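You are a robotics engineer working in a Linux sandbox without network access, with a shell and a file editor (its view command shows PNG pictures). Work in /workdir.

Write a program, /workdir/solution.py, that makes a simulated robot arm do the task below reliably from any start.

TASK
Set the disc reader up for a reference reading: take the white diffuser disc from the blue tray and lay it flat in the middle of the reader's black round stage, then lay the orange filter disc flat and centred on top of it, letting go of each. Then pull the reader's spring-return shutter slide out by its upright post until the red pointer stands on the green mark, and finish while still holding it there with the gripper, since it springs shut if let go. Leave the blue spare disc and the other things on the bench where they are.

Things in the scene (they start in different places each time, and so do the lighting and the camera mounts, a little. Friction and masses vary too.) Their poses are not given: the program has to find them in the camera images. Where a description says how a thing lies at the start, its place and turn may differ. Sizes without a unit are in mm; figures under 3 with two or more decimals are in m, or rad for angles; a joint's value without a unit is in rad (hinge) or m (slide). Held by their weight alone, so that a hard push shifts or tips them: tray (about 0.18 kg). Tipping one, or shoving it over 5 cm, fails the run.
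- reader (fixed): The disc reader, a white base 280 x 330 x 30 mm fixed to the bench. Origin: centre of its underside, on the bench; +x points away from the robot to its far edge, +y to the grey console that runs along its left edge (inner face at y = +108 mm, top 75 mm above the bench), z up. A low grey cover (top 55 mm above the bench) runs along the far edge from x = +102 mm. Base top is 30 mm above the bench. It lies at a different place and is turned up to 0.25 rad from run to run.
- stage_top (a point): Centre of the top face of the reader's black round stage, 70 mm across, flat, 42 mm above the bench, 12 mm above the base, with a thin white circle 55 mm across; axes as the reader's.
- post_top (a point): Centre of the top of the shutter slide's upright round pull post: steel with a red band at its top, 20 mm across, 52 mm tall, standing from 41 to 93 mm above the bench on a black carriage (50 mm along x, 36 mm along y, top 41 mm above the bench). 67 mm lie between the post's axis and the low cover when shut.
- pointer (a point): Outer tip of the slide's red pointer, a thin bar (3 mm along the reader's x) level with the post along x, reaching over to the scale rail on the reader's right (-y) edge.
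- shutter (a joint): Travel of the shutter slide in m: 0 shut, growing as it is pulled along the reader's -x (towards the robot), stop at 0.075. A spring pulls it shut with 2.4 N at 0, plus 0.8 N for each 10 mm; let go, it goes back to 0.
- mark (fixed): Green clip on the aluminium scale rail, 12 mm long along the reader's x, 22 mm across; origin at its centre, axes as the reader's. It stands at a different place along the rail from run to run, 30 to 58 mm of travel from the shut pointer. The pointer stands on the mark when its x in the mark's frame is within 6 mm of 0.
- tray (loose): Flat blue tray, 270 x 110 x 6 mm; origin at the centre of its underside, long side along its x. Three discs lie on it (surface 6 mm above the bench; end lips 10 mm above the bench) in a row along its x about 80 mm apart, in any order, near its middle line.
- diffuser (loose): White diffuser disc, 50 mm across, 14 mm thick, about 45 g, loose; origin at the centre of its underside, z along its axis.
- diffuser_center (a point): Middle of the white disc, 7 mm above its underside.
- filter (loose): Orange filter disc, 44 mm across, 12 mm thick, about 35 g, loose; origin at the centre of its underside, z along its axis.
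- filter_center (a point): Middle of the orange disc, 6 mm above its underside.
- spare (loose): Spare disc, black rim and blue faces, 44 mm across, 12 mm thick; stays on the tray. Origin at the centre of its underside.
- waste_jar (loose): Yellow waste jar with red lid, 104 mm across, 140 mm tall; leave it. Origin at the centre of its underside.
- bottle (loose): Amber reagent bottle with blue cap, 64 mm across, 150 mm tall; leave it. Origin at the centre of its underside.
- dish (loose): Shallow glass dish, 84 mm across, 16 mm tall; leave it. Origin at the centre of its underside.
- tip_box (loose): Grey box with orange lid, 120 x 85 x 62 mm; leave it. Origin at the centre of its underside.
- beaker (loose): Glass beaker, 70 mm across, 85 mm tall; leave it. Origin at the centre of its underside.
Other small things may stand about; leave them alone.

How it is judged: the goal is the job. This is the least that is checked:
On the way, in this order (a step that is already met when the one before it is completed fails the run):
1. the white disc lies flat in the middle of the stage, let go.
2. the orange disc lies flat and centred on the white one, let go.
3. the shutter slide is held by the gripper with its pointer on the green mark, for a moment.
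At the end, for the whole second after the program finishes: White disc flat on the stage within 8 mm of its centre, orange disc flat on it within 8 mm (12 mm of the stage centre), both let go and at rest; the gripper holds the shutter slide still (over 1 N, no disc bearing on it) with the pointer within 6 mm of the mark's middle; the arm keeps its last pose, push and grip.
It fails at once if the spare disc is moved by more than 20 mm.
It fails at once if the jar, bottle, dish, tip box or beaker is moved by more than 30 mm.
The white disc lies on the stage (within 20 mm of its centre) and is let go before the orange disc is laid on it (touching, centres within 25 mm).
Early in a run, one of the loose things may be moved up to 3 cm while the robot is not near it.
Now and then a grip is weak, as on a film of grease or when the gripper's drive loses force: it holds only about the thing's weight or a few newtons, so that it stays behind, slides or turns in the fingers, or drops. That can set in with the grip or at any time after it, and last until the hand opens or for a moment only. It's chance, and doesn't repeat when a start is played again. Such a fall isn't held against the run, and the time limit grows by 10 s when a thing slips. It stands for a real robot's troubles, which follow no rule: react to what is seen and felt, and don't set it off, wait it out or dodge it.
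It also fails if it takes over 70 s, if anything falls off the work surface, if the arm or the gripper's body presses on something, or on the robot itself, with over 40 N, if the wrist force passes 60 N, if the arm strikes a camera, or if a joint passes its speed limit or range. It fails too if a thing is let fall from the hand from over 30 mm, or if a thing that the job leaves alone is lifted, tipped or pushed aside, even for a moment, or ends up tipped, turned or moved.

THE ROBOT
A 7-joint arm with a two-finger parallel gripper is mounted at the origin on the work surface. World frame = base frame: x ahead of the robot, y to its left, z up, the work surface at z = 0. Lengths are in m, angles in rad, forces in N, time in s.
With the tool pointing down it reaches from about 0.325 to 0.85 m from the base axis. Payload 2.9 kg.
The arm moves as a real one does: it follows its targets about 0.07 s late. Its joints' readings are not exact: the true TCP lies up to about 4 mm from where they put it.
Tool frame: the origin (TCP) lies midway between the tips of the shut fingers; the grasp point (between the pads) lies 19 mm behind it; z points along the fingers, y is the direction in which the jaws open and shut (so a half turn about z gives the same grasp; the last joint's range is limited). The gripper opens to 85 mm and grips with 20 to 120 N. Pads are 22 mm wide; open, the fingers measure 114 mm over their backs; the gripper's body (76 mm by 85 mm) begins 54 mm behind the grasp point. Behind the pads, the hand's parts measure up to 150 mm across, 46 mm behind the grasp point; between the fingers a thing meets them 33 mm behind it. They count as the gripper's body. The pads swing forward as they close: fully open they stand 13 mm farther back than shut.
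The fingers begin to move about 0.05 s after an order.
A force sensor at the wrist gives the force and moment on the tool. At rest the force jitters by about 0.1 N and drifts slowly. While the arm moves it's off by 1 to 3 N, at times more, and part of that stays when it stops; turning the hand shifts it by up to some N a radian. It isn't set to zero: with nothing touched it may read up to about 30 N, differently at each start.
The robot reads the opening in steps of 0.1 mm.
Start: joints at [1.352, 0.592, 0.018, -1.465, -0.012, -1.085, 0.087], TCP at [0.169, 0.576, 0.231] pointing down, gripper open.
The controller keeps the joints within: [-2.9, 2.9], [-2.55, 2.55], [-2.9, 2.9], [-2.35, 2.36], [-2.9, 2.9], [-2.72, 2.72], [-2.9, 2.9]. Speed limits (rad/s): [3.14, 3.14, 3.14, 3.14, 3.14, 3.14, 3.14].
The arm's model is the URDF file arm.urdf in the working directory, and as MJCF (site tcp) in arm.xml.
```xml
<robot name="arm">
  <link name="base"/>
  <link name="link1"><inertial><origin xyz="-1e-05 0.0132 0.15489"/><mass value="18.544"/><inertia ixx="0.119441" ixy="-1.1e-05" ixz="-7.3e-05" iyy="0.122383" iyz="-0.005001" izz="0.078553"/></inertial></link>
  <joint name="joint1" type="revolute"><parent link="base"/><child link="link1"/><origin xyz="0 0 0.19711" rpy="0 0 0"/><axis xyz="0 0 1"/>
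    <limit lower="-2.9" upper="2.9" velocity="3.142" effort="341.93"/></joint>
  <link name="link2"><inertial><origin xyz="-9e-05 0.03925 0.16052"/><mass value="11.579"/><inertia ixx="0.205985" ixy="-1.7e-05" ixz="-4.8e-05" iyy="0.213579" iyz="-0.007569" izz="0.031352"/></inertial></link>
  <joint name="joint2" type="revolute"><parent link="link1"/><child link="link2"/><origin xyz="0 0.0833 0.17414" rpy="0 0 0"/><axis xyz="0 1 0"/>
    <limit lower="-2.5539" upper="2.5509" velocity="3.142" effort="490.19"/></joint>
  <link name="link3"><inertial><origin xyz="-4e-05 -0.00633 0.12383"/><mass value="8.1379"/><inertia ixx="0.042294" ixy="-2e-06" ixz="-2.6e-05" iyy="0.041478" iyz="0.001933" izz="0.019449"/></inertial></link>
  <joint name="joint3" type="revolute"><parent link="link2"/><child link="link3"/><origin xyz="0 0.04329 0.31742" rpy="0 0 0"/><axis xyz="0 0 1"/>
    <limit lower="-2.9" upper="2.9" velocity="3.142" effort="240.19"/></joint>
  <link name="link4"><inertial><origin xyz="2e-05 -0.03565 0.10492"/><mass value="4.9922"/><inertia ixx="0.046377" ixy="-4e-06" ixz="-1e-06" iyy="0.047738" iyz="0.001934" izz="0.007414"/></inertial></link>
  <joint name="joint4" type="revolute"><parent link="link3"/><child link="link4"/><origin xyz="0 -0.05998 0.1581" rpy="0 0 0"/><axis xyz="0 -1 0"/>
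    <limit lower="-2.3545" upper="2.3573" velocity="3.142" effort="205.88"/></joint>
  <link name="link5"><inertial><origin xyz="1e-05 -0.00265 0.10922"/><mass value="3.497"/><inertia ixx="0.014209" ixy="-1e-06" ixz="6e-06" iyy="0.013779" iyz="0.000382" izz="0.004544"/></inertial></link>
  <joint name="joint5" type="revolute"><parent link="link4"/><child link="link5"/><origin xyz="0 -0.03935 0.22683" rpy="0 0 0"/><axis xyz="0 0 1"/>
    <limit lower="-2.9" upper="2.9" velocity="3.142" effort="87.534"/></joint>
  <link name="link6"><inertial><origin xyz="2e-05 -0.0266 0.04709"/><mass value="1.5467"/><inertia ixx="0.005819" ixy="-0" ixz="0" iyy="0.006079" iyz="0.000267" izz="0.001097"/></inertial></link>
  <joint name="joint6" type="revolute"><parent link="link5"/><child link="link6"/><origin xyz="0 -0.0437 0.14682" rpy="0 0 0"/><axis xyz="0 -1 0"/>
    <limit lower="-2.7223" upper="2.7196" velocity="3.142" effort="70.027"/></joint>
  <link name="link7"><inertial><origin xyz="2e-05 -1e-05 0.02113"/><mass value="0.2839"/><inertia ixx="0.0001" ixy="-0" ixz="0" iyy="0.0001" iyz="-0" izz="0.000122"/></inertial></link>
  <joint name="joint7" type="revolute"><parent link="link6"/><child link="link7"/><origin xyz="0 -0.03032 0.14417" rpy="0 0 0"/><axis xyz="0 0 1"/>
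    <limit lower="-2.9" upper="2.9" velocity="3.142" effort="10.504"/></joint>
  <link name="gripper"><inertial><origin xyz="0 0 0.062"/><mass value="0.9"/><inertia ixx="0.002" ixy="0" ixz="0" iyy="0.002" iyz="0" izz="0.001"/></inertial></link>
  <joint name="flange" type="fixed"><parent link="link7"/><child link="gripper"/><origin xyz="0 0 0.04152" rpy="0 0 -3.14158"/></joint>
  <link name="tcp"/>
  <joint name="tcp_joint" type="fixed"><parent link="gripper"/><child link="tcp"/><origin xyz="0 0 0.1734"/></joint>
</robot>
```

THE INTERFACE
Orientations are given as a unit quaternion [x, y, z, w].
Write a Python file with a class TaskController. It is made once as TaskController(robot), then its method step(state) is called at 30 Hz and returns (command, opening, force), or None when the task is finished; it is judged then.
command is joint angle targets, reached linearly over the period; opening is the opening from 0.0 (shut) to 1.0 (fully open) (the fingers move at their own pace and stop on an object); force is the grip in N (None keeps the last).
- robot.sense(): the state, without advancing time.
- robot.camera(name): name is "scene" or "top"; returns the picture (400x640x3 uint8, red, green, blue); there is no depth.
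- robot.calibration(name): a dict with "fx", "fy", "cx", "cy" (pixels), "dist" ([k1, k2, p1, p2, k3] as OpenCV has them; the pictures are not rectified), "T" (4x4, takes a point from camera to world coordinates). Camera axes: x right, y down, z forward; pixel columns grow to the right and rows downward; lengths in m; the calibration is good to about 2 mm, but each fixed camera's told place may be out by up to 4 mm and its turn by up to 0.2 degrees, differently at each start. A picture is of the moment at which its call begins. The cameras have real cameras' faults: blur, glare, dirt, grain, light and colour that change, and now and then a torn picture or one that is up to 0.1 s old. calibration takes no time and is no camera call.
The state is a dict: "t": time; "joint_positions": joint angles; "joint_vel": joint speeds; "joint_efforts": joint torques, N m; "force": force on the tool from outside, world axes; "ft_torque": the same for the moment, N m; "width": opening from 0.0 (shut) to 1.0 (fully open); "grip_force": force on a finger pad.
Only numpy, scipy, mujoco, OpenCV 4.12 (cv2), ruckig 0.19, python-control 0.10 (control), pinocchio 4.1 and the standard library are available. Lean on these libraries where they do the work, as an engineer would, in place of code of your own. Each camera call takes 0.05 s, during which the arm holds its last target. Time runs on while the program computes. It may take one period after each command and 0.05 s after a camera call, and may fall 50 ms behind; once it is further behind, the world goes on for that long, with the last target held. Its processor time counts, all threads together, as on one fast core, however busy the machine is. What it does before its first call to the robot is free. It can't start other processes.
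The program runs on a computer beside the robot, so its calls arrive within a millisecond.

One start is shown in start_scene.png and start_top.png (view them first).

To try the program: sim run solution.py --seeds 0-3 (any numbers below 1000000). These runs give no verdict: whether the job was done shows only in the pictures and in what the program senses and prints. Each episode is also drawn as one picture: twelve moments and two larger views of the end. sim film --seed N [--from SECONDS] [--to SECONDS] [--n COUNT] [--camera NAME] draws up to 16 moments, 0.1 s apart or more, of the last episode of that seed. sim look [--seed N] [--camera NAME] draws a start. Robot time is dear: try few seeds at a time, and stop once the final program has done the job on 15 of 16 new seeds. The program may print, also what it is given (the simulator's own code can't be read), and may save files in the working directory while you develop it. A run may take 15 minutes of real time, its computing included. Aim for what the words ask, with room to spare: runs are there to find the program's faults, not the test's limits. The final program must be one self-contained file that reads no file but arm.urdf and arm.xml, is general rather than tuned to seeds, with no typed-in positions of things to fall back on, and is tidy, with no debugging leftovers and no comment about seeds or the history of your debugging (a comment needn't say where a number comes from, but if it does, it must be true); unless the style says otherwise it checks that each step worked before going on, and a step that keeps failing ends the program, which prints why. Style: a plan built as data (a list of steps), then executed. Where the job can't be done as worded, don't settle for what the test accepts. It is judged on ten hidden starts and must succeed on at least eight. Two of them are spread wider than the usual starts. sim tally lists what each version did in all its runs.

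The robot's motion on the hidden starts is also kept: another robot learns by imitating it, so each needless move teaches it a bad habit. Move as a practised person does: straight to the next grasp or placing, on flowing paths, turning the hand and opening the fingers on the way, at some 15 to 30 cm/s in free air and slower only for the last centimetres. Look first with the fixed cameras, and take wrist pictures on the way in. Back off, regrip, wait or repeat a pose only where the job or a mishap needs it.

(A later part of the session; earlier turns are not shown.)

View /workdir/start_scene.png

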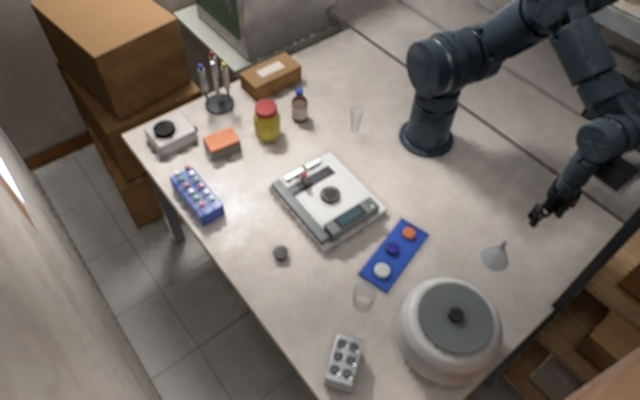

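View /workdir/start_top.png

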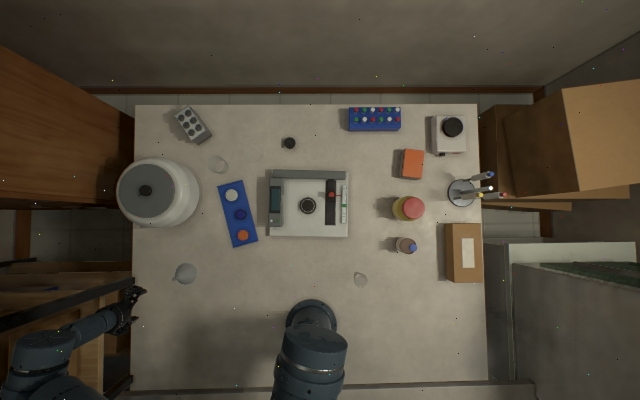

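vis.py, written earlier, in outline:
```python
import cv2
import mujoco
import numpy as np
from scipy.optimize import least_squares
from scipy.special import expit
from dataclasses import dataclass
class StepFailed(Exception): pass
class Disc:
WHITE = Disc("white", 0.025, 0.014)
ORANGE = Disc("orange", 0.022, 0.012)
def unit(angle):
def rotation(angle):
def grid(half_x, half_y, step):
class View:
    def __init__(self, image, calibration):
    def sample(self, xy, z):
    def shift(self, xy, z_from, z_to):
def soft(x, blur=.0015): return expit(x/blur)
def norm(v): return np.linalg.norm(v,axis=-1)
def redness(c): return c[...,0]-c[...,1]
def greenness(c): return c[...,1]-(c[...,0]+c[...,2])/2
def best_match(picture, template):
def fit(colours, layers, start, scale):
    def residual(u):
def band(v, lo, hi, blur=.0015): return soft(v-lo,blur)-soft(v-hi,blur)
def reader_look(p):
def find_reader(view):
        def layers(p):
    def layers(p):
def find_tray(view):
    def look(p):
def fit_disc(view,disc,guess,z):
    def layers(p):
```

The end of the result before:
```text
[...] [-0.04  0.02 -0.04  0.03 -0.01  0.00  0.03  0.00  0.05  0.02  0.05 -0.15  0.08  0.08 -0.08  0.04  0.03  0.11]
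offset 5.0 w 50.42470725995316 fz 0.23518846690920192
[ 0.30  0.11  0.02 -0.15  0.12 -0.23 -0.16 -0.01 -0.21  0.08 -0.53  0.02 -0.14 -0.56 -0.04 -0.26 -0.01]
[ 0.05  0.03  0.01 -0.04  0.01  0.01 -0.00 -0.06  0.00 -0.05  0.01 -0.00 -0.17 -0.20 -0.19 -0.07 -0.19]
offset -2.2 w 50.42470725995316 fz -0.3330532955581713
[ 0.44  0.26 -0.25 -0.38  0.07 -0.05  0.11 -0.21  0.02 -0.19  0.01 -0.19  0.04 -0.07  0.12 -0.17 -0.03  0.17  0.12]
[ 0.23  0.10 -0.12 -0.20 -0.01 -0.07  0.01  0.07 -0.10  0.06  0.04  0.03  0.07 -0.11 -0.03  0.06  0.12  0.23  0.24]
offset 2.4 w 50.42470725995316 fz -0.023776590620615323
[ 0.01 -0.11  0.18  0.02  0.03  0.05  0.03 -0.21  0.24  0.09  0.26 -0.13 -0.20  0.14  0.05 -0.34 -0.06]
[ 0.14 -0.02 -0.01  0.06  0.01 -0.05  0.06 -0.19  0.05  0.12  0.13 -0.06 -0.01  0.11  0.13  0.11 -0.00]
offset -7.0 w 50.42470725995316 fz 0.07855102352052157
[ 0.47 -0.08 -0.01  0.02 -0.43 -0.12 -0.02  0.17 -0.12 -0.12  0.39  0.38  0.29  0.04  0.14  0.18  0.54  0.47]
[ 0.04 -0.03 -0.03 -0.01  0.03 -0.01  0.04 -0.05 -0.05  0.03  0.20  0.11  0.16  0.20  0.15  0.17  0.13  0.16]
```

```bash
cd /workdir; cat > l3.py <<'E'
import pickle,glob,numpy as np
from scipy.special import logsumexp
np.set_printoptions(precision=3,suppress=True,linewidth=250)
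C=[]
for f in sorted(glob.glob('data/d1_*'))[-3:]:
    L,P,_,rd=pickle.load(open(f,'rb'));y=np.r_[np.cos(rd['jaw']),np.sin(rd['jaw']),0];x=np.cross([0,0,-1],y);prev=None
    for i in range(5):
        S=[l for l in L if l['tag']=='close%d'%i and l['grip_force']<.01];p=S[-1]['p']@y
        C.append((None if prev is None else (p-prev)*1e3,np.array([l['width']*85 for l in S]),np.array([[l['force']@y,l['ft_torque']@x] for l in S]),np.array([l['p']@y*1e3 for l in S])));prev=p
for lag in (0,1,2,3,4):
    X=[];Y=[]
    for d,w,F,p in C:
        if d is None:continue
        a=-np.sign(d)*(w<50+2*abs(d)-lag);X.append(a-a.mean());Y.append(F-F.mean(0))
    X=np.concatenate(X);Y=np.vstack(Y);b=X@Y/(X@X);R=Y-np.outer(X,b);S=np.cov(R.T);print(lag,b,R.std(0),np.corrcoef(R.T)[0,1],np.sqrt(b@np.linalg.solve(S,b)),np.linalg.solve(S,b)/(b@np.linalg.solve(S,b)))
def est(w,F,wt,lag=1.5,sig=.45):
    s=F@wt;s=s-s.mean();ds=np.arange(-10,10.01,.25);A=np.linspace(.5,2,7)
    m=-np.sign(ds)[:,None]*(w[None]<50+2*abs(ds)[:,None]-lag);m=m-m.mean(1,keepdims=True)
    ll=logsumexp(-((s-A[:,None,None]*m)**2).sum(-1)/2/sig**2,0)-ds**2/2/3.5**2;p=np.exp(ll-logsumexp(ll));return p@ds,np.sqrt(p@ds**2-(p@ds)**2)
for d,w,F,p in C:print(d and round(d,1),np.round(est(w,F,np.array([.7,36])),1))
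E
python l3.py
cat > tv2.py <<'E'
import os;os.environ['OMP_NUM_THREADS']='1';os.environ['OPENBLAS_NUM_THREADS']='1'
from vis import *
import pickle,glob,time
np.set_printoptions(precision=2,suppress=True,linewidth=200)
def whiteness(c):return np.log(c.min(-1)+15)
def orangeness(c):return 3*(c[...,0]-c[...,1])/(c.sum(-1)+45)
def spot(view,tint,radius,near,reach,z):
    pts=grid(reach+.036,reach+.036,.002)+near;m=tint(view.sample(pts,z)).astype('f4')
    g=grid(.036,.036,.002);r=norm(g);sec=(np.arctan2(g[...,1],g[...,0])//(np.pi/4))%8
    inner=r<radius-.002;S=[]
    for k in range(8):
        a=inner&(sec==k);b=(r>radius+.002)&(r<radius+.009)&(sec==k)
        S.append(cv2.matchTemplate(m,(a/a.sum()-b/b.sum()).astype('f4'),cv2.TM_CCORR))
    S=np.mean(S,0)-np.std(S,0);i=np.unravel_index(S.argmax(),S.shape);best=S[i];cv2.circle(S,(int(i[1]),int(i[0])),20,-1,-1)
    return pts[i[0]+18,i[1]+18],best,S.max()
if __name__=='__main__':
 for f in sorted(glob.glob('data/cap_*.pkl')):
    d=pickle.load(open(f,'rb'));v=View(np.median(d['top'],0),d['cal']['top']);s=View(d['scene'][0],d['cal']['scene'])
    r=find_reader(v);tr=find_tray(v);o=[]
    for k,t in((WHITE,whiteness),(ORANGE,orangeness)):
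        g,a,b=spot(v,t,k.radius,tr[0],.25,.02);p,q=fit_disc(v,k,g,.006)
        g2,a2,b2=spot(s,t,k.radius,g,.05,.018);p2,q2=fit_disc(s,k,g2,.006)
        o+=[a,b,q,a2,q2,*(p2-p)[:2]*1e3]
    pts=grid(.032,.032,.0005)+r['post']
    s3,at=best_match(redness(View(np.mean(d['scene'],0),d['cal']['scene']).sample(pts,POST_TOP-.003)),soft(.010-norm(grid(.016,.016,.0005)),.003))
    print(np.array(o[:7]),np.array(o[7:]),np.r_[s3,(pts[at]-r['post'])*1e3])
E
python tv2.py
```

```text
0 [0.15  0.018] [0.192 0.012] 0.3126183304664296 1.5283322101418204 [ 0.773 48.341]
1 [0.152 0.019] [0.192 0.012] 0.30817931938687365 1.6181163231726237 [ 0.664 46.992]
2 [0.179 0.022] [0.19  0.012] 0.2819642470165751 1.9600577392977945 [ 0.597 40.166]
3 [0.181 0.021] [0.191 0.012] 0.30130618981766105 1.7590786339136277 [ 0.81  41.025]
4 [0.155 0.019] [0.195 0.013] 0.3504391198793775 1.509620817915313 [ 0.697 46.461]
None [-7.5  0.5]
4.8 [4.5 0.8]
-2.5 [-1.9  1.3]
1.9 [2.1 0.8]
-6.9 [-7.1  0.9]
None [1.5 0.6]
4.9 [1.5 2.1]
-2.5 [-2.6  1.6]
2.2 [2.  1.5]
-6.4 [-5.8  0.8]
None [-1.4  1. ]
5.0 [4.3 0.5]
-2.2 [-2.3  0.4]
2.4 [-0.5  2.3]
-7.0 [-6.2  0.4]
[  0.63   0.08   0.97   0.59   0.96 -13.55  -1.22] [  0.24   0.05   0.91   0.35   0.84 -13.17   1.89] [  0.97 -10.    -2.  ]
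[ 0.77  0.17  0.98  0.7   0.99  6.15 -2.83] [ 0.5   0.1   0.96  0.4   0.98  7.2  -3.05] [ 0.98  6.5  -1.  ]
[ 0.96  0.14  0.98  0.49  0.99 -1.96 -0.07] [0.54 0.18 0.97 0.3  0.98 1.06 3.37] [0.97 3.   0.  ]
[0.84 0.1  0.98 0.52 0.99 0.14 0.35] [0.38 0.1  0.96 0.3  0.98 1.18 2.03] [0.94 3.5  2.  ]
[ 0.91  0.25  0.97  0.68  0.98 -4.04  6.1 ] [ 0.48  0.11  0.95  0.33  0.98 -5.02  4.77] [ 0.96 -0.5  10.5 ]
[ 0.63  0.13  0.98  0.69  0.97 -1.53 -2.23] [ 0.36  0.05  0.97  0.38  0.94 -1.06 -1.96] [ 0.97  4.   -3.  ]
[ 1.03  0.2   0.98  0.71  0.99  3.26 -1.22] [0.52 0.14 0.97 0.31 0.98 3.96 0.34] [0.94 4.5  0.  ]
[1.03 0.22 0.98 0.46 0.98 5.82 0.92] [0.56 0.12 0.93 0.3  0.96 7.47 2.74] [0.98 7.5  2.  ]
[ 0.62  0.09  0.98  0.35  0.96 -6.    2.06] [ 0.29  0.08  0.93  0.24  0.96 -7.62  4.02] [ 0.97 -3.    7.  ]
[ 0.88  0.17  0.97  0.55  0.98 -3.9   2.38] [ 0.54  0.14  0.96  0.36  0.98 -1.82  3.71] [ 0.97 -2.    2.5 ]
[ 0.69  0.12  0.98  0.55  0.98  2.27 -1.6 ] [ 0.46  0.1   0.98  0.37  0.98  4.27 -0.44] [ 0.95  3.   -2.5 ]
[1.02 0.21 0.98 0.61 0.97 2.7  5.49] [0.53 0.17 0.96 0.36 0.98 3.67 4.49] [0.96 5.   5.  ]
[ 1.04  0.22  0.99  0.46  0.97  4.57 -1.67] [ 0.49  0.15  0.96  0.38  0.97  3.26 -0.18] [ 0.98  5.   -1.  ]
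[ 0.46  0.03  0.98  0.66  0.98 -2.73 -0.86] [ 0.3   0.05  0.95  0.36  0.97 -1.66 -0.46] [ 0.96 -2.5  -0.5 ]
[0.88 0.18 0.98 0.65 0.98 1.08 0.56] [0.56 0.16 0.97 0.39 0.97 1.78 2.81] [0.97 2.   2.5 ]
[0.97 0.19 0.99 0.65 0.98 4.03 0.91] [0.57 0.13 0.96 0.33 0.95 2.75 1.04] [0.97 5.   3.5 ]
[0.92 0.2  0.98 0.48 0.99 3.88 9.62] [ 0.57  0.18  0.97  0.27  0.97  3.84 11.64] [ 0.97  5.   13.5 ]
[ 0.88  0.19  0.98  0.58  0.97  8.48 -4.91] [ 0.53  0.13  0.97  0.26  0.96 10.1  -4.16] [ 0.95 11.5  -4.5 ]
[1.12 0.39 0.98 0.72 0.99 1.79 3.8 ] [0.58 0.22 0.96 0.23 0.96 2.55 6.65] [0.96 3.   4.5 ]
[ 1.02  0.25  0.98  0.63  0.97 -4.74 -1.58] [ 0.54  0.15  0.97  0.37  0.98 -5.54 -0.61] [ 0.94 -3.5  -0.5 ]
```

```bash
cd /workdir; cat > solution.py <<'E'
"""Stack the diffuser and the filter on the disc reader, then hold its shutter on the mark.

The job is the list PLAN at the end of this file. Each step is a generator that yields once per
control period and raises StepFailed when its check fails; the plan says where to resume.

Places are kept as the top camera sees them. The offset between that camera and the arm's own
readings is estimated along the way: from the second camera, from feeling the first finger push
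a disc, and from seeing where the white disc landed.
"""
from collections import Counter, deque
from dataclasses import dataclass
from typing import Callable

import cv2
import mujoco
import numpy as np
from ruckig import ControlInterface, InputParameter, OutputParameter, Result, Ruckig, Synchronization
from scipy.optimize import least_squares
from scipy.special import expit, logsumexp

cv2.setNumThreads(1)

DT = 1 / 30
MAX_TRIES = 4

# Heights above the bench.
TRAY_TOP, STAGE_TOP, MARK_TOP, POST_TOP = 0.006, 0.042, 0.043, 0.093
CARRY_HEIGHT, POST_CLEAR_HEIGHT, POST_GRIP_HEIGHT, LOOKOUT_HEIGHT = 0.102, 0.112, 0.063, 0.2

# The reader's parts, in its own axes, from the centre of the stage.
POST_PLACE = np.array([0.045, -0.095])
POST_RADIUS, STAGE_RADIUS, RING_RADIUS, RAIL_Y = 0.010, 0.035, 0.027, -0.150
READER_BOXES = {  # x from, x to, y from, y to, top
    "base": (-0.130, 0.150, -0.165, 0.165, 0.030),
    "slot": (-0.080, 0.112, -0.117, -0.073, 0.034),
    "carriage": (0.020, 0.070, -0.113, -0.077, 0.041),
    "rail": (-0.070, 0.092, -0.159, -0.141, MARK_TOP),
    "cover": (0.112, 0.150, -0.160, 0.150, 0.055),
    "console": (-0.085, 0.112, 0.108, 0.162, 0.075),
}
TRAY_BOX = (-0.135, 0.135, -0.055, 0.055)
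TRAY_PITCH = 0.08

FULL_OPENING, POST_OPENING = 0.085, 0.056
GRIP_FORCE, FIRM_GRIP = 22.0, 10.0
CRUISE_SPEED, LIFT_SPEED, PULL_SPEED, TOUCH_SPEED = 0.26, 0.2, 0.07, 0.014
FEELING_PACE = 0.04       # rate at which the opening shrinks while feeling for a first touch
TIP_CLEARANCE = 0.004     # fingertips above the surface a disc lies on
EASY_JAW_YAW = -0.8       # a jaw direction that lets the scene camera see between the fingers
WHITE_TOLERANCE, ORANGE_TOLERANCE, MARK_TOLERANCE = 0.005, 0.0065, 0.002


class StepFailed(Exception):
    """A step's check did not pass."""


# ---------------------------------------------------------------- geometry

def norm(v):
    return np.linalg.norm(v, axis=-1)


def unit(angle):
    return np.array([np.cos(angle), np.sin(angle)])


def rotation(angle):
    return np.column_stack([unit(angle), unit(angle + np.pi / 2)])


def grid(half_x, half_y, step):
    """Points of a rectangle about the origin, as an array [row, column, xy]."""
    nx, ny = round(half_x / step), round(half_y / step)
    return np.stack(np.mgrid[-nx:nx + 1, -ny:ny + 1], -1) * step


def in_box(points, box):
    x, y = points[..., 0], points[..., 1]
    return (box[0] < x) & (x < box[1]) & (box[2] < y) & (y < box[3])


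def pad_setback(opening):
    """How far the fingertips stand behind the TCP: they swing on an arc, 13 mm at full opening."""
    link, shut_angle = 0.057, -0.105
    angle = np.arcsin(np.sin(shut_angle) + opening / 2 / link)
    return link * (np.cos(shut_angle) - np.cos(angle))


# ---------------------------------------------------------------- vision

def whiteness(rgb):
    return np.log(rgb.min(-1) + 15)


def redness(rgb):
    return 3 * (rgb[..., 0] - rgb[..., 1]) / (rgb.sum(-1) + 45)


def blueness(rgb):
    return 3 * (rgb[..., 2] - rgb[..., 0]) / (rgb.sum(-1) + 45)


@dataclass(frozen=True)
class Disc:
    name: str
    radius: float
    thickness: float
    opening: float    # of the jaws, to reach round it and to let it go
    tint: Callable    # colour measure in which it stands out
    camera: str       # the camera that still sees it as the hand comes in


WHITE = Disc("white", 0.025, 0.014, 0.078, whiteness, "top")
ORANGE = Disc("orange", 0.022, 0.012, 0.068, redness, "scene")


class View:
    """A picture that can be read at points of any level plane."""

    def __init__(self, image, calibration):
        c = calibration
        self.matrix = np.array([[c["fx"], 0, c["cx"]], [0, c["fy"], c["cy"]], [0, 0, 1]])
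        self.axes, self.eye = np.asarray(c["T"])[:3, :3], np.asarray(c["T"])[:3, 3]
        self.image = image.astype(np.float32)
        if np.any(c["dist"]):
            self.image = cv2.undistort(self.image, self.matrix, np.asarray(c["dist"]))

    def sample(self, xy, z):
        rays = (np.dstack([xy, np.full(xy.shape[:2], z)]) - self.eye) @ self.axes @ self.matrix.T
        pixels = (rays[..., :2] / rays[..., 2:]).astype(np.float32)
        return cv2.remap(self.image, pixels, None, cv2.INTER_CUBIC, borderMode=cv2.BORDER_REPLICATE).clip(0, 255)

    def along_sight(self, xy, z_from, z_to):
        """Where the line of sight through a point at one height crosses another height."""
        return self.eye[:2] + (xy - self.eye[:2]) * (self.eye[2] - z_to) / (self.eye[2] - z_from)


def edge(distance, blur=0.0015):
    return expit(distance / blur)


def stripe(distance, half_width, blur=0.0015):
    return edge(distance + half_width, blur) - edge(distance - half_width, blur)


def best_match(picture, template):
    """Best correlation of a template with a picture, and the index of its centre there."""
    score = cv2.matchTemplate(np.float32(picture), np.float32(template), cv2.TM_CCOEFF_NORMED)
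    corner = np.unravel_index(score.argmax(), score.shape)
    return score.max(), tuple(np.add(corner, np.array(template.shape) // 2))


def search_bench(view, z, tint, pattern, half_size, yaws):
    """Score, place and turn of the best match to a pattern on the bench in front of the robot."""
    area = grid(0.45, 0.7, 0.005) + [0.55, 0]
    picture, patch = tint(view.sample(area, z)), grid(*half_size, 0.005)
    score, index, yaw = max((*best_match(picture, pattern(patch @ rotation(a))), a) for a in yaws)
    return score, area[index], yaw


def fit_shape(colours, layers, start, scale):
    """Fit the parameters of a shape whose layers have unknown colours; also the share explained."""
    colours = colours.reshape(len(colours), -1)
    colours = (colours - colours.mean(0)) / (colours.std(0).mean() + 1e-6)

    def residual(change):
        a = np.column_stack([np.ones(len(colours)), *layers(start + change * scale)])
        paint = np.linalg.solve(a.T @ a + 1e-6 * np.eye(a.shape[1]), a.T @ colours)
        return (a @ paint - colours).ravel()

    fit = least_squares(residual, np.zeros(len(start)), loss="soft_l1", f_scale=0.3,
                        max_nfev=12, xtol=1e-2, ftol=1e-3)
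    return start + fit.x * scale, 1 - np.sum(fit.fun ** 2) / (np.sum(colours ** 2) + 1e-6)


def reader_pattern(points):
    shade = np.ones(points.shape[:2])
    shade[in_box(points, READER_BOXES["cover"]) | in_box(points, READER_BOXES["console"])] = 0.5
    shade[in_box(points, READER_BOXES["slot"]) | (norm(points) < STAGE_RADIUS)] = 0.1
    return shade


def find_reader(view):
    """Centre of the stage, from its white circle, and the reader's turn, from the slide's slot."""
    score, stage, yaw = search_bench(view, STAGE_TOP, lambda rgb: np.log(rgb.mean(-1) + 10),
                                     reader_pattern, (0.125, 0.14), np.arange(-0.6, 0.61, 0.05))
    if score < 0.55:
        raise StepFailed("the reader is not in sight")

    patch = grid(0.034, 0.034, 0.002)
    inside = norm(patch) < 0.033

    def stage_layers(shift):
        r = norm(patch[inside] - shift)
        return [stripe(r - RING_RADIUS, 0.001), edge(r - STAGE_RADIUS), *patch[inside].T]

    for _ in range(2):
        grey = view.sample(patch + stage, STAGE_TOP)[inside].mean(-1)
        stage = stage + fit_shape(grey, stage_layers, np.zeros(2), 0.001)[0]

    strip = grid(0.08, 0.036, 0.002) + [0.015, POST_PLACE[1]]
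    bare = abs(strip[..., 0] - POST_PLACE[0]) > 0.025
    strip = strip @ rotation(yaw).T

    def slot_layers(turn_and_side):
        x, y = (strip[bare] @ rotation(turn_and_side[0])).T
        slot = stripe(y - turn_and_side[1], 0.022)
        return [slot, x, slot * x]

    grey = np.log(view.sample(strip + stage, READER_BOXES["slot"][4])[bare].mean(-1) + 30)
    (yaw, _), _ = fit_shape(grey, slot_layers, np.array([yaw, POST_PLACE[1]]), np.array([0.01, 0.001]))
    return stage, yaw


def find_post(view, near, reach):
    """Centre of the post's red top, or None."""
    area = grid(reach + 0.016, reach + 0.016, 0.0005) + near
    rgb = view.sample(area, POST_TOP - 0.002)
    top = edge(POST_RADIUS - norm(grid(0.016, 0.016, 0.0005)), 0.0025)
    score, index = best_match(rgb[..., 0] - rgb[..., 1], top)
    return area[index] if score > 0.7 else None


def find_mark(view, stage, yaw):
    """Centre of the green clip on the rail, or None."""
    rail = (grid(0.044, 0.008, 0.0005) + [0, RAIL_Y]) @ rotation(yaw).T + stage
    rgb = view.sample(rail, MARK_TOP).mean(1, keepdims=True)
    clip = stripe(grid(0.018, 0, 0.0005)[..., 0], 0.006, 0.002)
    score, (row, _) = best_match(2 * rgb[..., 1] - rgb[..., 0] - rgb[..., 2], clip)
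    return rail[row].mean(0) if score > 0.7 else None


def find_tray(view):
    score, centre, yaw = search_bench(view, TRAY_TOP, blueness, lambda p: in_box(p, TRAY_BOX),
                                      (0.15, 0.15), np.arange(-1.5, 1.61, 0.1))
    if score < 0.5:
        raise StepFailed("the tray is not in sight")
    return centre, yaw


def spot_disc(view, disc, near, reach, base):
    """The place that stands out most evenly all round a disc's rim, and by how much."""
    area, patch = grid(reach + 0.036, reach + 0.036, 0.002) + near, grid(0.036, 0.036, 0.002)
    picture = np.float32(disc.tint(view.sample(area, base + disc.thickness)))
    beyond_rim = norm(patch) - disc.radius
    sectors = np.arctan2(patch[..., 1], patch[..., 0]) // (np.pi / 4) % 8
    contrasts = []
    for sector in range(8):
        inner = (sectors == sector) & (beyond_rim < -0.002)
        outer = (sectors == sector) & (beyond_rim > 0.002) & (beyond_rim < 0.009)
        kernel = np.float32(inner / inner.sum() - outer / outer.sum())
        contrasts.append(cv2.matchTemplate(picture, kernel, cv2.TM_CCORR))
    score = np.mean(contrasts, 0) - np.std(contrasts, 0)
    corner = np.unravel_index(score.argmax(), score.shape)
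    return area[tuple(np.add(corner, len(patch) // 2))], score.max()


def fit_disc(view, disc, guess, base, stage):
    """Exact centre of a disc lying at height `base`, or None if the picture does not bear it out."""
    top, patch = base + disc.thickness, grid(0.036, 0.036, 0.002)
    inside = norm(patch) < disc.radius + 0.009
    face = patch[inside] + guess
    waist, foot = (view.along_sight(face, top, z) for z in ((top + base) / 2, base))
    background = list(patch[inside].T)
    if norm(guess - stage) < 2 * STAGE_RADIUS:
        r = norm(view.along_sight(face, top, STAGE_TOP) - stage)
        background += [stripe(r - RING_RADIUS, 0.001), edge(r - STAGE_RADIUS)]

    def layers(centre_and_blur):
        cover = [edge(disc.radius - norm(p - centre_and_blur[:2]), centre_and_blur[2]) for p in (face, waist, foot)]
        body = np.max(cover, 0)
        return [cover[0], body, *(layer * (1 - body) for layer in background)]

    found, explained = fit_shape(view.sample(patch + guess, top)[inside], layers,
                                 np.r_[guess, 0.0015], np.array([0.001, 0.001, 0.0003]))
    return found[:2] if explained > 0.65 and norm(found[:2] - guess) < 0.008 else None


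# ---------------------------------------------------------------- touch

def grasp_offset(disc, samples):
    """How far the hand was from a disc's centre along the jaws, from the drag of pushing it in.

    Each sample is (opening, force along the jaws, moment that such a force makes). The drag is
    barely above the noise, so this is the posterior mean over its onset and strength.
    """
    if len(samples) < 8:
        return 0.0
    opening, force, moment = np.transpose(samples)
    drag = 0.6 * force + 40 * moment  # about 1 for a sliding disc, with noise of about 0.5
    offsets, strengths = np.linspace(-0.012, 0.012, 97), np.linspace(0.5, 2, 7)
    onset = 2 * (disc.radius + abs(offsets)) - 0.002  # the drag is felt slightly late
    model = -np.sign(offsets)[:, None] * (opening < onset[:, None])
    misfit = (drag - strengths[:, None, None] * model).var(-1) * len(drag) / 0.5 ** 2
    belief = logsumexp(-misfit / 2, 0) - (offsets / 0.0035) ** 2 / 2
    return np.exp(belief - logsumexp(belief)) @ offsets


# ---------------------------------------------------------------- motion

class Kinematics:
    FREE_JOINTS = [0, 1, 3, 4, 5, 6]  # the third joint stays put, which keeps the elbow up

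    def __init__(self):
        self.model = mujoco.MjModel.from_xml_path("arm.xml")
        self.data = mujoco.MjData(self.model)

    def forward(self, joints):
        self.data.qpos[:] = joints
        mujoco.mj_kinematics(self.model, self.data)
        tcp = self.data.site("tcp")
        return tcp.xpos.copy(), tcp.xmat.reshape(3, 3).copy()

    def inverse(self, joints, position, yaw):
        """Joints near the given ones that point the tool down with its jaws along `yaw`."""
        jaws, down = np.r_[unit(yaw), 0], np.array([0, 0, -1.0])
        axes = np.array([np.cross(jaws, down), jaws, down])
        joints, jacobian = joints.copy(), np.zeros((6, 7))
        for _ in range(3):
            at, turned = self.forward(joints)
            mujoco.mj_comPos(self.model, self.data)
            mujoco.mj_jacSite(self.model, self.data, jacobian[:3], jacobian[3:], self.model.site("tcp").id)
            error = np.r_[position - at, np.cross(turned.T, axes).sum(0) / 2]
            j = jacobian[:, self.FREE_JOINTS]
            joints[self.FREE_JOINTS] += np.linalg.solve(j.T @ j + 1e-5 * np.eye(6), j.T @ error)
        return joints.clip(*self.model.jnt_range.T * 0.99)


class Profile:
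    """Jerk-limited motion of a few coordinates, whose goal may change at any time."""

    def __init__(self, position, acceleration, jerk):
        n = len(position)
        self.ruckig, self.input, self.output = Ruckig(n, DT), InputParameter(n), OutputParameter(n)
        self.input.max_acceleration, self.input.max_jerk = acceleration, jerk
        self.input.synchronization = Synchronization.Phase
        self.halt(position)

    @property
    def position(self):
        return np.array(self.input.current_position)

    def halt(self, position):
        self.input.current_position = list(position)
        self.input.current_velocity = self.input.current_acceleration = [0.0] * len(position)
        self.aim(position, [0.01] * len(position))

    def aim(self, goal, speed):
        self.input.control_interface = ControlInterface.Position
        self.input.target_position, self.input.max_velocity = list(goal), list(speed)
        self.input.target_velocity = [0.0] * len(goal)
        self.arrived = False

    def drive(self, velocity):
        self.input.control_interface = ControlInterface.Velocity
        self.input.target_velocity = list(velocity)

    def advance(self):
        self.arrived = self.ruckig.update(self.input, self.output) == Result.Finished
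        self.output.pass_to_input(self.input)


class Hand:
    """The downward-pointing gripper: what it senses, and its smooth motion."""

    def __init__(self, state):
        self.kinematics = Kinematics()
        start = np.array(state["joint_positions"])
        position, axes = self.kinematics.forward(start)
        yaw = np.arctan2(axes[1, 1], axes[0, 1])
        self.home = position[:2]
        self.joints = self.kinematics.inverse(start, position, yaw)
        self.start_lean, self.ticks = start - self.joints, 0
        self.level = Profile([*position[:2], yaw], [0.8, 0.8, 6.0], [4.0, 4.0, 30.0])
        self.height = Profile([position[2]], [0.9], [7.0])
        self.trim = np.zeros(3)  # added to the planned position, against joint friction and binding
        self.opening = FULL_OPENING
        self.recent_forces = deque(maxlen=12)
        self.sense(state)

    def sense(self, state):
        position = self.kinematics.forward(state["joint_positions"])[0]
        self.xy, self.z = position[:2], position[2]
        self.force, self.moment = np.array(state["force"]), np.array(state["ft_torque"])
        self.width, self.grip = state["width"] * FULL_OPENING, state["grip_force"]
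        self.recent_forces.append(self.force)

    def command(self):
        self.level.advance()
        self.height.advance()
        position = np.r_[self.level.position[:2], self.height.position] + self.trim
        self.joints = self.kinematics.inverse(self.joints, position, self.yaw)
        self.ticks += 1
        lean = self.start_lean * (1 + np.cos(np.pi * min(self.ticks * DT, 1))) / 2
        return self.joints + lean, self.opening / FULL_OPENING, GRIP_FORCE

    @property
    def yaw(self):
        return self.level.position[2]

    @property
    def planned_z(self):
        return self.height.position[0]

    @property
    def usual_force(self):
        return np.median(self.recent_forces, 0)

    def head_for(self, xy, yaw, speed=CRUISE_SPEED):
        way = xy - self.level.position[:2]
        limit = speed * max(abs(way).max() / (norm(way) + 1e-9), 0.7)
        self.goal = np.array(xy)
        self.level.aim([*xy, yaw], [limit, limit, 2.0])

    def distance_to_go(self):
        return norm(self.goal - self.level.position[:2])

    def correct(self, error, gain=0.12):
        """Work off a small level error that joint friction leaves."""
        self.trim[:2] = (self.trim[:2] + gain * error.clip(-0.002, 0.002)).clip(-0.004, 0.004)

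    def give_way(self, force):
        """Yield slowly to a force that would otherwise build up against the stiff arm."""
        self.trim += (1.2e-5 * force).clip(-0.0003, 0.0003)

    def lift(self, cruise):
        """Start rising, and return as soon as the hand is free to move sideways."""
        free = min(self.planned_z + 0.015, cruise - 0.001)
        self.height.aim([cruise], [LIFT_SPEED])
        while self.planned_z < free:
            self.trim *= 0.8
            yield

    def swoop(self, xy, yaw, cruise, floor, overrun=0.0):
        """Cross to `xy` and sink to `floor` in one curve; returns whether something was touched."""
        self.head_for(xy, yaw)
        while self.planned_z < cruise - 0.004:
            yield
        while self.planned_z > floor + 0.003:
            funnel = floor + 1.5 * (self.distance_to_go() + 0.05 * abs(yaw - self.yaw))
            above = self.planned_z - funnel
            self.height.drive([-min(4 * above + 0.008, LIFT_SPEED) if above > 0 else 0.0])
            if (yield from self.sink()):
                return True
        self.height.aim([floor - overrun], [TOUCH_SPEED])
        while not self.height.arrived:
            if (yield from self.sink()):
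                return True
        return False

    def sink(self):
        """One period of a descent; stops the hand and returns True on contact."""
        overhead = self.distance_to_go() < 0.001
        if overhead:
            self.correct(self.goal - self.xy)
        yield
        if self.force[2] - self.usual_force[2] < (4.0 if overhead else 10.0):
            return False
        self.height.halt([self.z + 0.0005])
        return True


def pause(seconds):
    for _ in range(round(seconds / DT)):
        yield


def watched(motion, watch):
    """Run a motion, calling `watch` once each period; returns what the motion returns."""
    while True:
        watch()
        try:
            next(motion)
        except StopIteration as end:
            return end.value
        yield


# ---------------------------------------------------------------- the job's steps

@dataclass
class Place:
    """Where a disc lies; if not `sure`, only where to start looking for it."""
    xy: np.ndarray
    base: float
    sure: bool = True


class Job:
    def __init__(self, robot, hand):
        self.robot, self.hand = robot, hand
        self.places = {}
        self.scene_shift = np.zeros(2)  # scene camera minus top camera
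        self.tray_offset = np.zeros(2)  # arm reading minus top camera, about the tray
        self.stage_offset = np.zeros(2)  # the same about the reader
        self.offsets_checked = False
        self.post_shut = None  # where the hand feels the shut post to be

    # What is known of the bench.

    def look(self, camera, pictures=1):
        images = [self.robot.camera(camera) for _ in range(pictures)]
        image = images[0] if pictures == 1 else np.median(images, 0)
        return View(image, self.robot.calibration(camera))

    def see(self, camera, disc, near, base, reach=0.04, pictures=1):
        """Centre of a disc that is plainly seen close to where it is expected, or None."""
        shift = self.scene_shift if camera == "scene" else 0
        view = self.look(camera, pictures)
        guess, contrast = spot_disc(view, disc, near + shift, reach, base)
        found = fit_disc(view, disc, guess, base, self.stage + shift) if contrast > 0.1 else None
        return None if found is None else found - shift

    def surface(self, points, without):
        """Height of the known things at some points, leaving out one disc."""
        on_reader = (points - self.stage) @ rotation(self.reader_yaw)
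        tops = [in_box(on_reader, box) * box[4] for box in READER_BOXES.values()]
        tops.append(in_box((points - self.tray) @ rotation(self.tray_yaw), TRAY_BOX) * TRAY_TOP)
        rounds = [(self.stage, STAGE_RADIUS, STAGE_TOP), (self.post, POST_RADIUS, POST_TOP)]
        rounds += [(place.xy, disc.radius, place.base + disc.thickness)
                   for disc, place in self.places.items() if disc is not without and place.sure]
        return np.max(tops + [(norm(points - xy) < radius) * top for xy, radius, top in rounds], 0)

    def jaw_yaw(self, disc):
        """The handiest jaw direction that keeps the hand clear of the disc's neighbours."""
        place = self.places[disc]
        fingers = grid(disc.opening / 2 + 0.022, 0.016, 0.004).reshape(-1, 2)
        knuckles = grid(0.08, 0.03, 0.01).reshape(-1, 2)

        def cost(yaw):
            low, high = (place.xy + part @ rotation(yaw).T for part in (fingers, knuckles))
            blocked = np.sum(self.surface(low, disc) > place.base + 0.003)
            blocked += np.sum(self.surface(high, disc) > place.base + 0.055)
            blocked += np.sum(norm(low - self.spare) < 0.035)
            return blocked + abs(yaw - handiest)

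        handiest = self.hand.yaw if self.offsets_checked or disc is ORANGE else EASY_JAW_YAW
        return min([handiest, *np.arange(-2.5, 0.61, 0.1)], key=cost)

    def offset_at(self, xy):
        return self.stage_offset if norm(xy - self.stage) < norm(xy - self.tray) else self.tray_offset

    def travel(self, xy, yaw, opening, floor, cruise=CARRY_HEIGHT, overrun=0.0):
        """Lift, cross and come down again in one movement; returns whether something was touched."""
        hand = self.hand
        if norm(xy - hand.xy) < 0.02 and abs(yaw - hand.yaw) < 0.2:
            cruise = floor + 0.02
        yield from hand.lift(max(cruise, hand.planned_z))
        hand.opening = opening
        return (yield from hand.swoop(xy, yaw, cruise, floor, overrun))

    def search(self, disc):
        """Draw the hand out of the top camera's way and find a disc that has gone astray."""
        hand, near = self.hand, self.places[disc].xy
        yield from hand.lift(LOOKOUT_HEIGHT)
        while hand.planned_z < CARRY_HEIGHT - 0.03:
            yield
        hand.opening = disc.opening
        homeward = hand.home - near
        hand.head_for(near + homeward * min(0.26 / norm(homeward), 1), hand.yaw)
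        while not hand.level.arrived:
            yield
        view, base = self.look("top", 3), float(self.surface(near, disc))
        for reach in (0.07, 0.16, 0.36):
            xy, contrast = spot_disc(view, disc, near, reach, base)
            top = base + disc.thickness
            rests_on = float(self.surface(xy, disc))
            xy = fit_disc(view, disc, view.along_sight(xy, top, rests_on + disc.thickness), rests_on, self.stage)
            if xy is not None and contrast > 0.02:
                self.places[disc] = Place(xy, float(self.surface(xy, disc)))
                return
        self.places[disc].xy = (near + hand.home) / 2 if norm(homeward) > 0.4 else near
        raise StepFailed(f"the {disc.name} disc is nowhere to be seen")

    # Steps.

    def survey(self):
        scene, top = self.look("scene", 3), self.look("top", 3)
        self.stage, self.reader_yaw = find_reader(top)
        self.tray, self.tray_yaw = find_tray(top)
        self.post = find_post(top, self.stage + rotation(self.reader_yaw) @ POST_PLACE, 0.008)
        mark = find_mark(top, self.stage, self.reader_yaw)
        if self.post is None or mark is None:
            raise StepFailed("the post or the green mark is not in sight")
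        self.pull_length = (self.post - mark) @ unit(self.reader_yaw)
        if not 0.02 < self.pull_length < 0.07:
            raise StepFailed("the green mark is not where the slide can reach")

        pairs = [(self.post, find_post(scene, self.post, 0.018))]
        for disc in (WHITE, ORANGE):
            guess, contrast = spot_disc(top, disc, self.tray, 0.12, TRAY_TOP)
            xy = fit_disc(top, disc, guess, TRAY_TOP, self.stage)
            if xy is None or contrast < 0.1:
                raise StepFailed(f"the {disc.name} disc is not on the tray")
            self.places[disc] = Place(xy, TRAY_TOP)
            guess, contrast = spot_disc(scene, disc, xy, 0.018, TRAY_TOP)
            pairs.append((xy, fit_disc(scene, disc, guess, TRAY_TOP, self.stage) if contrast > 0.1 else None))
        slots = [self.tray + k * TRAY_PITCH * unit(self.tray_yaw) for k in (-1, 0, 1)]
        self.spare = max(slots, key=lambda slot: min(norm(slot - p.xy) for p in self.places.values()))

        shifts = [in_scene - in_top for in_top, in_scene in pairs if in_scene is not None]
        if shifts:
            self.scene_shift = np.median(shifts, 0)
        # The truth is likely between the two cameras, nearer the closer and sharper one.
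        self.tray_offset, self.stage_offset = 0.4 * self.scene_shift, 0.4 * self.scene_shift
        print(f"The mark is {self.pull_length * 1000:.1f} mm from the shut pointer.")
        yield

    def reach_for_disc(self, disc):
        hand = self.hand
        if not self.places[disc].sure:
            yield from self.search(disc)
        place, yaw = self.places[disc], self.jaw_yaw(disc)
        glance_due = place.base == TRAY_TOP and norm(place.xy - hand.xy) > 0.15

        def glance():
            """Look once more on the way in, in case the disc has been moved."""
            nonlocal glance_due
            if not glance_due or norm(place.xy - hand.xy) > 0.14:
                return
            glance_due = False
            seen = self.see(disc.camera, disc, place.xy, place.base)
            if seen is not None and norm(seen - place.xy) > 0.004:
                again = self.see(disc.camera, disc, seen, place.base)
                if again is not None and norm(again - place.xy) > 0.004:
                    print(f"The {disc.name} disc has moved {norm(again - place.xy) * 1000:.0f} mm.")
                    place.xy = again
                    hand.head_for(again + self.offset_at(again), yaw)

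        floor = place.base + TIP_CLEARANCE - pad_setback(2 * disc.radius)
        motion = self.travel(place.xy + self.offset_at(place.xy), yaw, disc.opening, floor)
        touched = yield from watched(motion, glance)
        if touched and hand.z > floor + 0.003:
            place.sure = False
            raise StepFailed("a finger landed on something")

    def grip_disc(self, disc):
        hand, place = self.hand, self.places[disc]
        jaws, across = unit(hand.yaw), unit(hand.yaw - np.pi / 2)
        feeling = disc is WHITE
        while hand.width < disc.opening - 0.002:
            yield
        free, samples = hand.force, []
        while hand.grip < FIRM_GRIP and hand.opening > 2 * disc.radius - 0.02:
            rubbing = hand.force[2] - free[2] > 3
            if rubbing:
                hand.trim[2] += 0.0002
            elif feeling and hand.grip == 0:
                samples.append((hand.width, hand.force[:2] @ jaws, hand.moment[:2] @ across))
            hand.opening -= FEELING_PACE * DT * (1 if feeling else 2)
            yield
        hand.opening = 0.0
        yield from pause(0.07)
        if abs(hand.width - 2 * disc.radius) > 0.004:
            place.sure = False
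            yield from self.let_go(disc)
            raise StepFailed("the jaws did not close on the disc")

        offset = self.offset_at(place.xy)
        if feeling:
            felt = hand.xy - grasp_offset(disc, samples) * jaws
            change = ((felt - place.xy - offset) @ jaws) * jaws
            for estimate in [offset] if self.offsets_checked else [self.tray_offset, self.stage_offset]:
                estimate += change
        self.in_hand = ((place.xy + offset - hand.xy) @ across) * across
        self.grip_height = hand.z - place.base
        place.xy = hand.xy + self.in_hand - offset
        if hand.grip < FIRM_GRIP:
            yield from self.let_go(disc)
            raise StepFailed("the grip is weak")

    def let_go(self, disc):
        self.hand.opening = disc.opening
        for _ in pause(0.6):
            if self.hand.width > min(2 * disc.radius + 0.012, disc.opening - 0.002):
                return
            yield

    def lay_disc(self, disc):
        hand = self.hand
        if disc is WHITE:
            target, base = self.stage, STAGE_TOP
        else:
            target, base = self.places[WHITE].xy, STAGE_TOP + WHITE.thickness

        def mind_grip():
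            if hand.width > 2 * disc.radius - 0.005:
                self.places[disc] = Place(hand.xy + self.in_hand - self.stage_offset, base, sure=False)
            elif hand.width < 0.007:
                hand.head_for(hand.level.position[:2], hand.yaw)
                raise StepFailed("the disc slipped out of the fingers")

        motion = self.travel(target + self.stage_offset - self.in_hand, hand.yaw, 0.0,
                             base + self.grip_height, overrun=0.004)
        yield from watched(motion, mind_grip)
        self.places[disc].sure = hand.width > 2 * disc.radius - 0.005 and hand.z < base + self.grip_height + 0.02
        yield from self.let_go(disc)
        if not self.places[disc].sure:
            raise StepFailed("the disc did not come down flat")

    def check_white(self):
        """With the hand away at the orange disc, the top camera sees the stage."""
        place = self.places[WHITE]
        if self.offsets_checked and norm(self.hand.xy - self.stage) < 0.2:
            return  # The hand hides the stage, and the disc has been seen there before.
        for pictures in (1, 3):
            seen = self.see("top", WHITE, self.stage, STAGE_TOP, 0.02, pictures)
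            if seen is not None and norm(seen - self.stage) < WHITE_TOLERANCE:
                break
        if seen is None:
            place.sure = False
            raise StepFailed("the white disc is not on the stage")
        if norm(seen - place.xy) < 0.009:  # A larger miss is a slip, and says nothing of the offset.
            self.stage_offset -= seen - place.xy
        self.offsets_checked, place.xy = True, seen
        miss = norm(seen - self.stage)
        print(f"The white disc lies {miss * 1000:.1f} mm from the middle of the stage.")
        if miss > WHITE_TOLERANCE:
            raise StepFailed("the white disc is off centre")
        yield

    def check_orange(self):
        """With the hand at the post, only the scene camera sees the stage."""
        white, place = self.places[WHITE], self.places[ORANGE]
        for pictures in (2, 3):
            seen = self.see("scene", ORANGE, white.xy, place.base, 0.02, pictures)
            if seen is not None and norm(seen - white.xy) < ORANGE_TOLERANCE:
                print(f"The orange disc lies {norm(seen - white.xy) * 1000:.1f} mm from the middle of the white one.")
                return
        yield from self.search(ORANGE)
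        if norm(self.places[ORANGE].xy - white.xy) > WHITE_TOLERANCE:
            raise StepFailed("the orange disc is off centre")
        yield from self.reach_for_post()

    def reach_for_post(self):
        """Stop a little short, so that the far finger meets the post first and the slide gives."""
        xy = self.post + self.stage_offset - 0.004 * unit(self.reader_yaw)
        self.post_shut = None
        if (yield from self.travel(xy, self.reader_yaw, POST_OPENING, POST_GRIP_HEIGHT, POST_CLEAR_HEIGHT)):
            raise StepFailed("a finger landed on something")

    def grip_post(self):
        """Close on the post; the opening at the first touch tells exactly where it stands."""
        hand, along = self.hand, unit(self.reader_yaw)
        self.free_force = hand.usual_force
        push = 0.0
        while abs(push) < 1.4 and hand.grip < 1 and hand.width > 2 * POST_RADIUS - 0.003:
            gap = max(hand.width / 2 - POST_RADIUS, 0)
            hand.opening = max(hand.opening - 1.25 * FEELING_PACE * DT, 0)
            yield
            push = (hand.force - self.free_force)[:2] @ along
        self.post_shut = hand.xy + np.sign(push) * gap * along
        if push < -1.4:  # The near finger presses the slide on its stop: centre the hand first.
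            hand.opening = hand.width
            hand.head_for(self.post_shut, self.reader_yaw, PULL_SPEED)
            while not hand.level.arrived:
                yield
        yield from self.clamp_post()

    def clamp_post(self):
        self.hand.opening = 0.0
        for _ in pause(0.5):
            if self.hand.grip > FIRM_GRIP:
                break
            yield
        if self.hand.width < 2 * POST_RADIUS - 0.004:
            raise StepFailed("the jaws did not close on the post")

    def pull_slide(self):
        """Draw the post to the mark, yielding across the slide, and renew the grip if it weakens."""
        hand, along = self.hand, unit(self.reader_yaw)
        goal = self.post_shut - self.pull_length * along
        hand.head_for(goal, self.reader_yaw, PULL_SPEED)
        steady = regrips = 0
        for _ in pause(8.0):
            yield
            if hand.width < 2 * POST_RADIUS - 0.004:
                hand.head_for(hand.level.position[:2], hand.yaw)
                raise StepFailed("the post slipped out of the fingers")
            load = hand.force - self.free_force
            load[:2] -= (load[:2] @ along) * along
            hand.give_way(load)
            if not hand.level.arrived:
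                continue
            miss = (goal - hand.xy) @ along
            if abs(miss) > MARK_TOLERANCE / 2:
                hand.correct(miss * along)
            firm = hand.grip > FIRM_GRIP and hand.width < 2 * POST_RADIUS + 0.002
            if not firm and regrips < MAX_TRIES:
                print("The grip on the post is weak; renewing it.")
                regrips += 1
                hand.opening = min(hand.width + 0.02, FULL_OPENING)
                yield from pause(0.25)
                yield from self.clamp_post()
            steady = steady + 1 if firm and abs(miss) < MARK_TOLERANCE and norm(load) < 10 else 0
            if steady * DT > 0.3:
                print(f"Holding the slide, {abs(miss) * 1000:.1f} mm from the mark by the arm's readings.")
                return
        print("The slide will not stay on the mark; letting it shut.")
        hand.head_for(self.post_shut, self.reader_yaw, PULL_SPEED)
        while not hand.level.arrived:
            yield
        hand.opening = POST_OPENING
        yield from pause(0.3)
        raise StepFailed("the slide did not settle on the mark")


# ---------------------------------------------------------------- the plan

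@dataclass(frozen=True)
class Step:
    name: str
    action: Callable
    arguments: tuple
    on_failure: str  # the step from which to resume


PLAN = [
    Step("survey", Job.survey, (), "survey"),
    Step("reach for white", Job.reach_for_disc, (WHITE,), "reach for white"),
    Step("grip white", Job.grip_disc, (WHITE,), "reach for white"),
    Step("lay white", Job.lay_disc, (WHITE,), "reach for white"),
    Step("reach for orange", Job.reach_for_disc, (ORANGE,), "reach for orange"),
    Step("check white", Job.check_white, (), "reach for white"),
    Step("grip orange", Job.grip_disc, (ORANGE,), "reach for orange"),
    Step("lay orange", Job.lay_disc, (ORANGE,), "reach for orange"),
    Step("reach for post", Job.reach_for_post, (), "reach for post"),
    Step("check orange", Job.check_orange, (), "reach for orange"),
    Step("grip post", Job.grip_post, (), "reach for post"),
    Step("pull slide", Job.pull_slide, (), "reach for post"),
]


def execute(plan, job):
    names, failures, index = [step.name for step in plan], Counter(), 0
    while index < len(plan):
        step = plan[index]
        try:
            yield from step.action(job, *step.arguments)
            index += 1
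        except StepFailed as reason:
            failures[step.name] += 1
            print(f"Step '{step.name}' failed: {reason}.")
            if failures[step.name] >= MAX_TRIES:
                print(f"Giving up: it has failed {MAX_TRIES} times.")
                return
            index = names.index(step.on_failure)
    print("Done.")


class TaskController:
    def __init__(self, robot):
        self.hand = Hand(robot.sense())
        self.job = Job(robot, self.hand)
        self.steps = execute(PLAN, self.job)

    def step(self, state):
        self.hand.sense(state)
        try:
            next(self.steps)
        except StopIteration:
            return None
        return self.hand.command()
E
cat > devtail.py <<'E'

import pickle,time
FAULT=None
_Base=TaskController
_go=grasp_offset
def grasp_offset(d,s):
    r=_go(d,s);print('  felt %.1f n=%d'%(r*1e3,len(s)));return r
def _wrap(st):
    def act(job,*a):
        job.tag=st.name.replace(' ','_');job.t0=job.now
        yield from st.action(job,*a)
    return Step(st.name,act,st.arguments,st.on_failure)
PLAN=[_wrap(s) for s in PLAN]
class Spy:
    def __init__(s,r):s.r=r;s.pics=[];s.t=0
    def __getattr__(s,n):return getattr(s.r,n)
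    def camera(s,n):
        im=s.r.camera(n);s.pics.append((s.t,n,im));return im
class TaskController(_Base):
    def __init__(s,r):
        s.spy=Spy(r);super().__init__(s.spy);s.id='%d'%(time.time()*1e6);s.fh=open('data/log_%s.pkl'%s.id,'wb');s.job.tag=''
    def step(s,st):
        s.job.now=s.spy.t=st['t'];o=super().step(st);h=s.hand;j=s.job
        pickle.dump(dict(st,tag=j.tag,p=np.r_[h.xy,h.z],c=np.r_[h.level.position[:2],h.planned_z],w=h.opening,trim=h.trim.copy(),yaw=h.yaw),s.fh);s.fh.flush()
        if o is None:
            np.set_printoptions(precision=1,suppress=True)
            a=View(np.median([p[2] for p in s.spy.pics[:3]],0),s.spy.calibration('scene'));b=j.look('scene',3)
            p0=find_post(a,j.post,.018);p1=find_post(b,p0-j.pull_length*unit(j.reader_yaw),.015)
            print('  shift',j.scene_shift*1e3,'postshift',(p0-j.post)*1e3,'off',j.tray_offset*1e3,j.stage_offset*1e3,'post felt-seen',None if j.post_shut is None else (j.post_shut-j.post-j.stage_offset)@rotation(j.reader_yaw)*1e3,'seen pull err',None if p1 is None else ((p0-p1)@rotation(j.reader_yaw)-[j.pull_length,0])*1e3,'load',h.force-getattr(j,'free_force',0))
            pickle.dump((s.spy.pics,{n:s.spy.calibration(n) for n in('top','scene')},j.stage),open('data/pics_%s.pkl'%s.id,'wb'))
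        elif FAULT:o=FAULT(s,st,o)
        return o
E
cat > tv3.py <<'E'
import os;os.environ['OMP_NUM_THREADS']='1';os.environ['OPENBLAS_NUM_THREADS']='1'
from solution import *
import pickle,glob,time
np.set_printoptions(precision=2,suppress=True,linewidth=200)
class R:
    def __init__(s,d):s.d=d;s.i=0
    def camera(s,n):s.i+=1;return s.d[n][s.i%3]
    def calibration(s,n):return s.d['cal'][n]
for f in sorted(glob.glob('data/cap_*.pkl')):
    d=pickle.load(open(f,'rb'));j=Job(R(d),Hand(d['st']));t=time.time();list(j.survey());t1=time.time()
    y=j.jaw_yaw(WHITE);t2=time.time();e=[j.see(k.camera,k,j.places[k].xy,.006)-j.places[k].xy for k in(WHITE,ORANGE)];t3=time.time()
    v=j.look('top');v.image[:,:300]=100
    try:s=search_bench(v,TRAY_TOP, blueness, lambda p: in_box(p, TRAY_BOX),(0.15, 0.15), np.arange(-1.5, 1.61, 0.1))[0]
    except: s=0
    print('   ',np.r_[t1-t,t2-t1,t3-t2],np.r_[y,j.tray_yaw],np.ravel(e)*1e3,s)
E
python tv3.py | grep -v mark; cat solution.py devtail.py > dev.py; sim run dev.py --seeds 0-1
```

```text
    [0.64 0.02 0.03] [-1.2 -0.4] [0.   0.01 0.63 2.31] 0.5330431
    [0.81 0.01 0.03] [-0.8 -0.1] [-0.04 -0.01  0.79 -0.48] 1.0
    [0.26 0.02 0.02] [-0.9 -0.1] [-0.02 -0.08 -0.    2.22] 0.60826087
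    [0.31 0.02 0.1 ] [-0.8  0. ] [ 0.03 -0.03  0.03 -0.01] 0.49499872
    [0.21 0.01 0.03] [-1.2 -0.5] [ 0.12 -0.04 -0.72 -1.11] 0.51672864
    [0.28 0.01 0.03] [-1.1 -0.4] [-0.02 -0.01  0.05  0.06] 1.0
    [0.28 0.01 0.03] [-0.8 -0.2] [-0.   -0.01 -0.01 -0.02] 0.5470037
    [0.27 0.01 0.03] [-0.8  0. ] [-0.    0.04 -0.13  0.11] 0.5700776
    [0.26 0.01 0.02] [-0.8  0.1] [-0.12  0.09 -0.76 -0.11] 0.50863624
    [0.33 0.02 0.02] [-0.8 -0.4] [-0.01  0.04 -0.01  0.74] 0.54945046
    [0.29 0.02 0.03] [-1.1 -0.4] [0.61 0.47 0.47 1.14] 0.64221084
    [0.3  0.01 0.02] [-1.2 -0.3] [-0.02 -0.02  0.   -0.67] 0.5858937
    [0.54 0.01 0.02] [-0.8  0.1] [ 0.01 -0.05 -1.03  0.07] 0.55795586
    [0.35 0.03 0.04] [-0.8  0.1] [ 0.06  0.04  0.13 -0.1 ] 1.0
    [0.6  0.02 0.02] [-0.8  0.4] [ 0.01 -0.01  0.27 -0.03] 0.5956771
    [0.23 0.01 0.03] [-0.8 -0.5] [ 0.53 -0.06 -0.51  0.38] 0.55482036
    [0.34 0.01 0.03] [-0.8 -0.2] [-0.01 -0.14  0.03 -0.04] 0.58857554
    [0.31 0.01 0.04] [-0.8  0. ] [-0.04 -0.06  0.02 -0.01] 0.60862714
    [0.6  0.1  0.02] [-0.8 -0.1] [-0.    0.02 -0.18  2.39] 0.57791084
    [0.31 0.01 0.07] [-0.8  0. ] [-0.07  0.   -0.75  0.01] 0.5208259
seed 0: ran (23.57 s, 0.11 s of it while the program computed)
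  peaks (forces smoothed over 0.04 s; joint_speed as a share of its limit): {'wrist_N': 48.87, 'joint_speed': 0.68}
  printed:
    The mark is 35.0 mm from the shut pointer.
      felt 2.6 n=23
    The white disc lies 2.3 mm from the middle of the stage.
    Holding the slide, 0.3 mm from the mark by the arm's readings.
    Done.
      shift [-11.8  -1.5] postshift [-9.5 -1.5] off [-5.3  0.9] [-4.1 -0.8] post felt-seen [ 0.5 -2.1] seen pull err [ 1.9 -1.6] load [6.3 2.  7.3]
seed 1: ran (23.33 s, 0.23 s of it while the program computed)
  peaks (forces smoothed over 0.04 s; joint_speed as a share of its limit): {'wrist_N': 53.64, 'joint_speed': 0.73}
  printed:
    The mark is 49.4 mm from the shut pointer.
      felt -0.3 n=22
    The white disc lies 3.2 mm from the middle of the stage.
    Holding the slide, 1.8 mm from the mark by the arm's readings.
    Done.
      shift [ 6.5 -2.9] postshift [6.5 0. ] off [ 3.3 -1.9] [ 4.9 -3.5] post felt-seen [-9.8 -1.7] seen pull err [ 8.1 -4.9] load [ 7.6 -0.7 -1.8]
seed 0 drawn, picture: /workdir/pics/film_29_0.png
seed 1 drawn, picture: /workdir/pics/film_29_1.png
2 run
```

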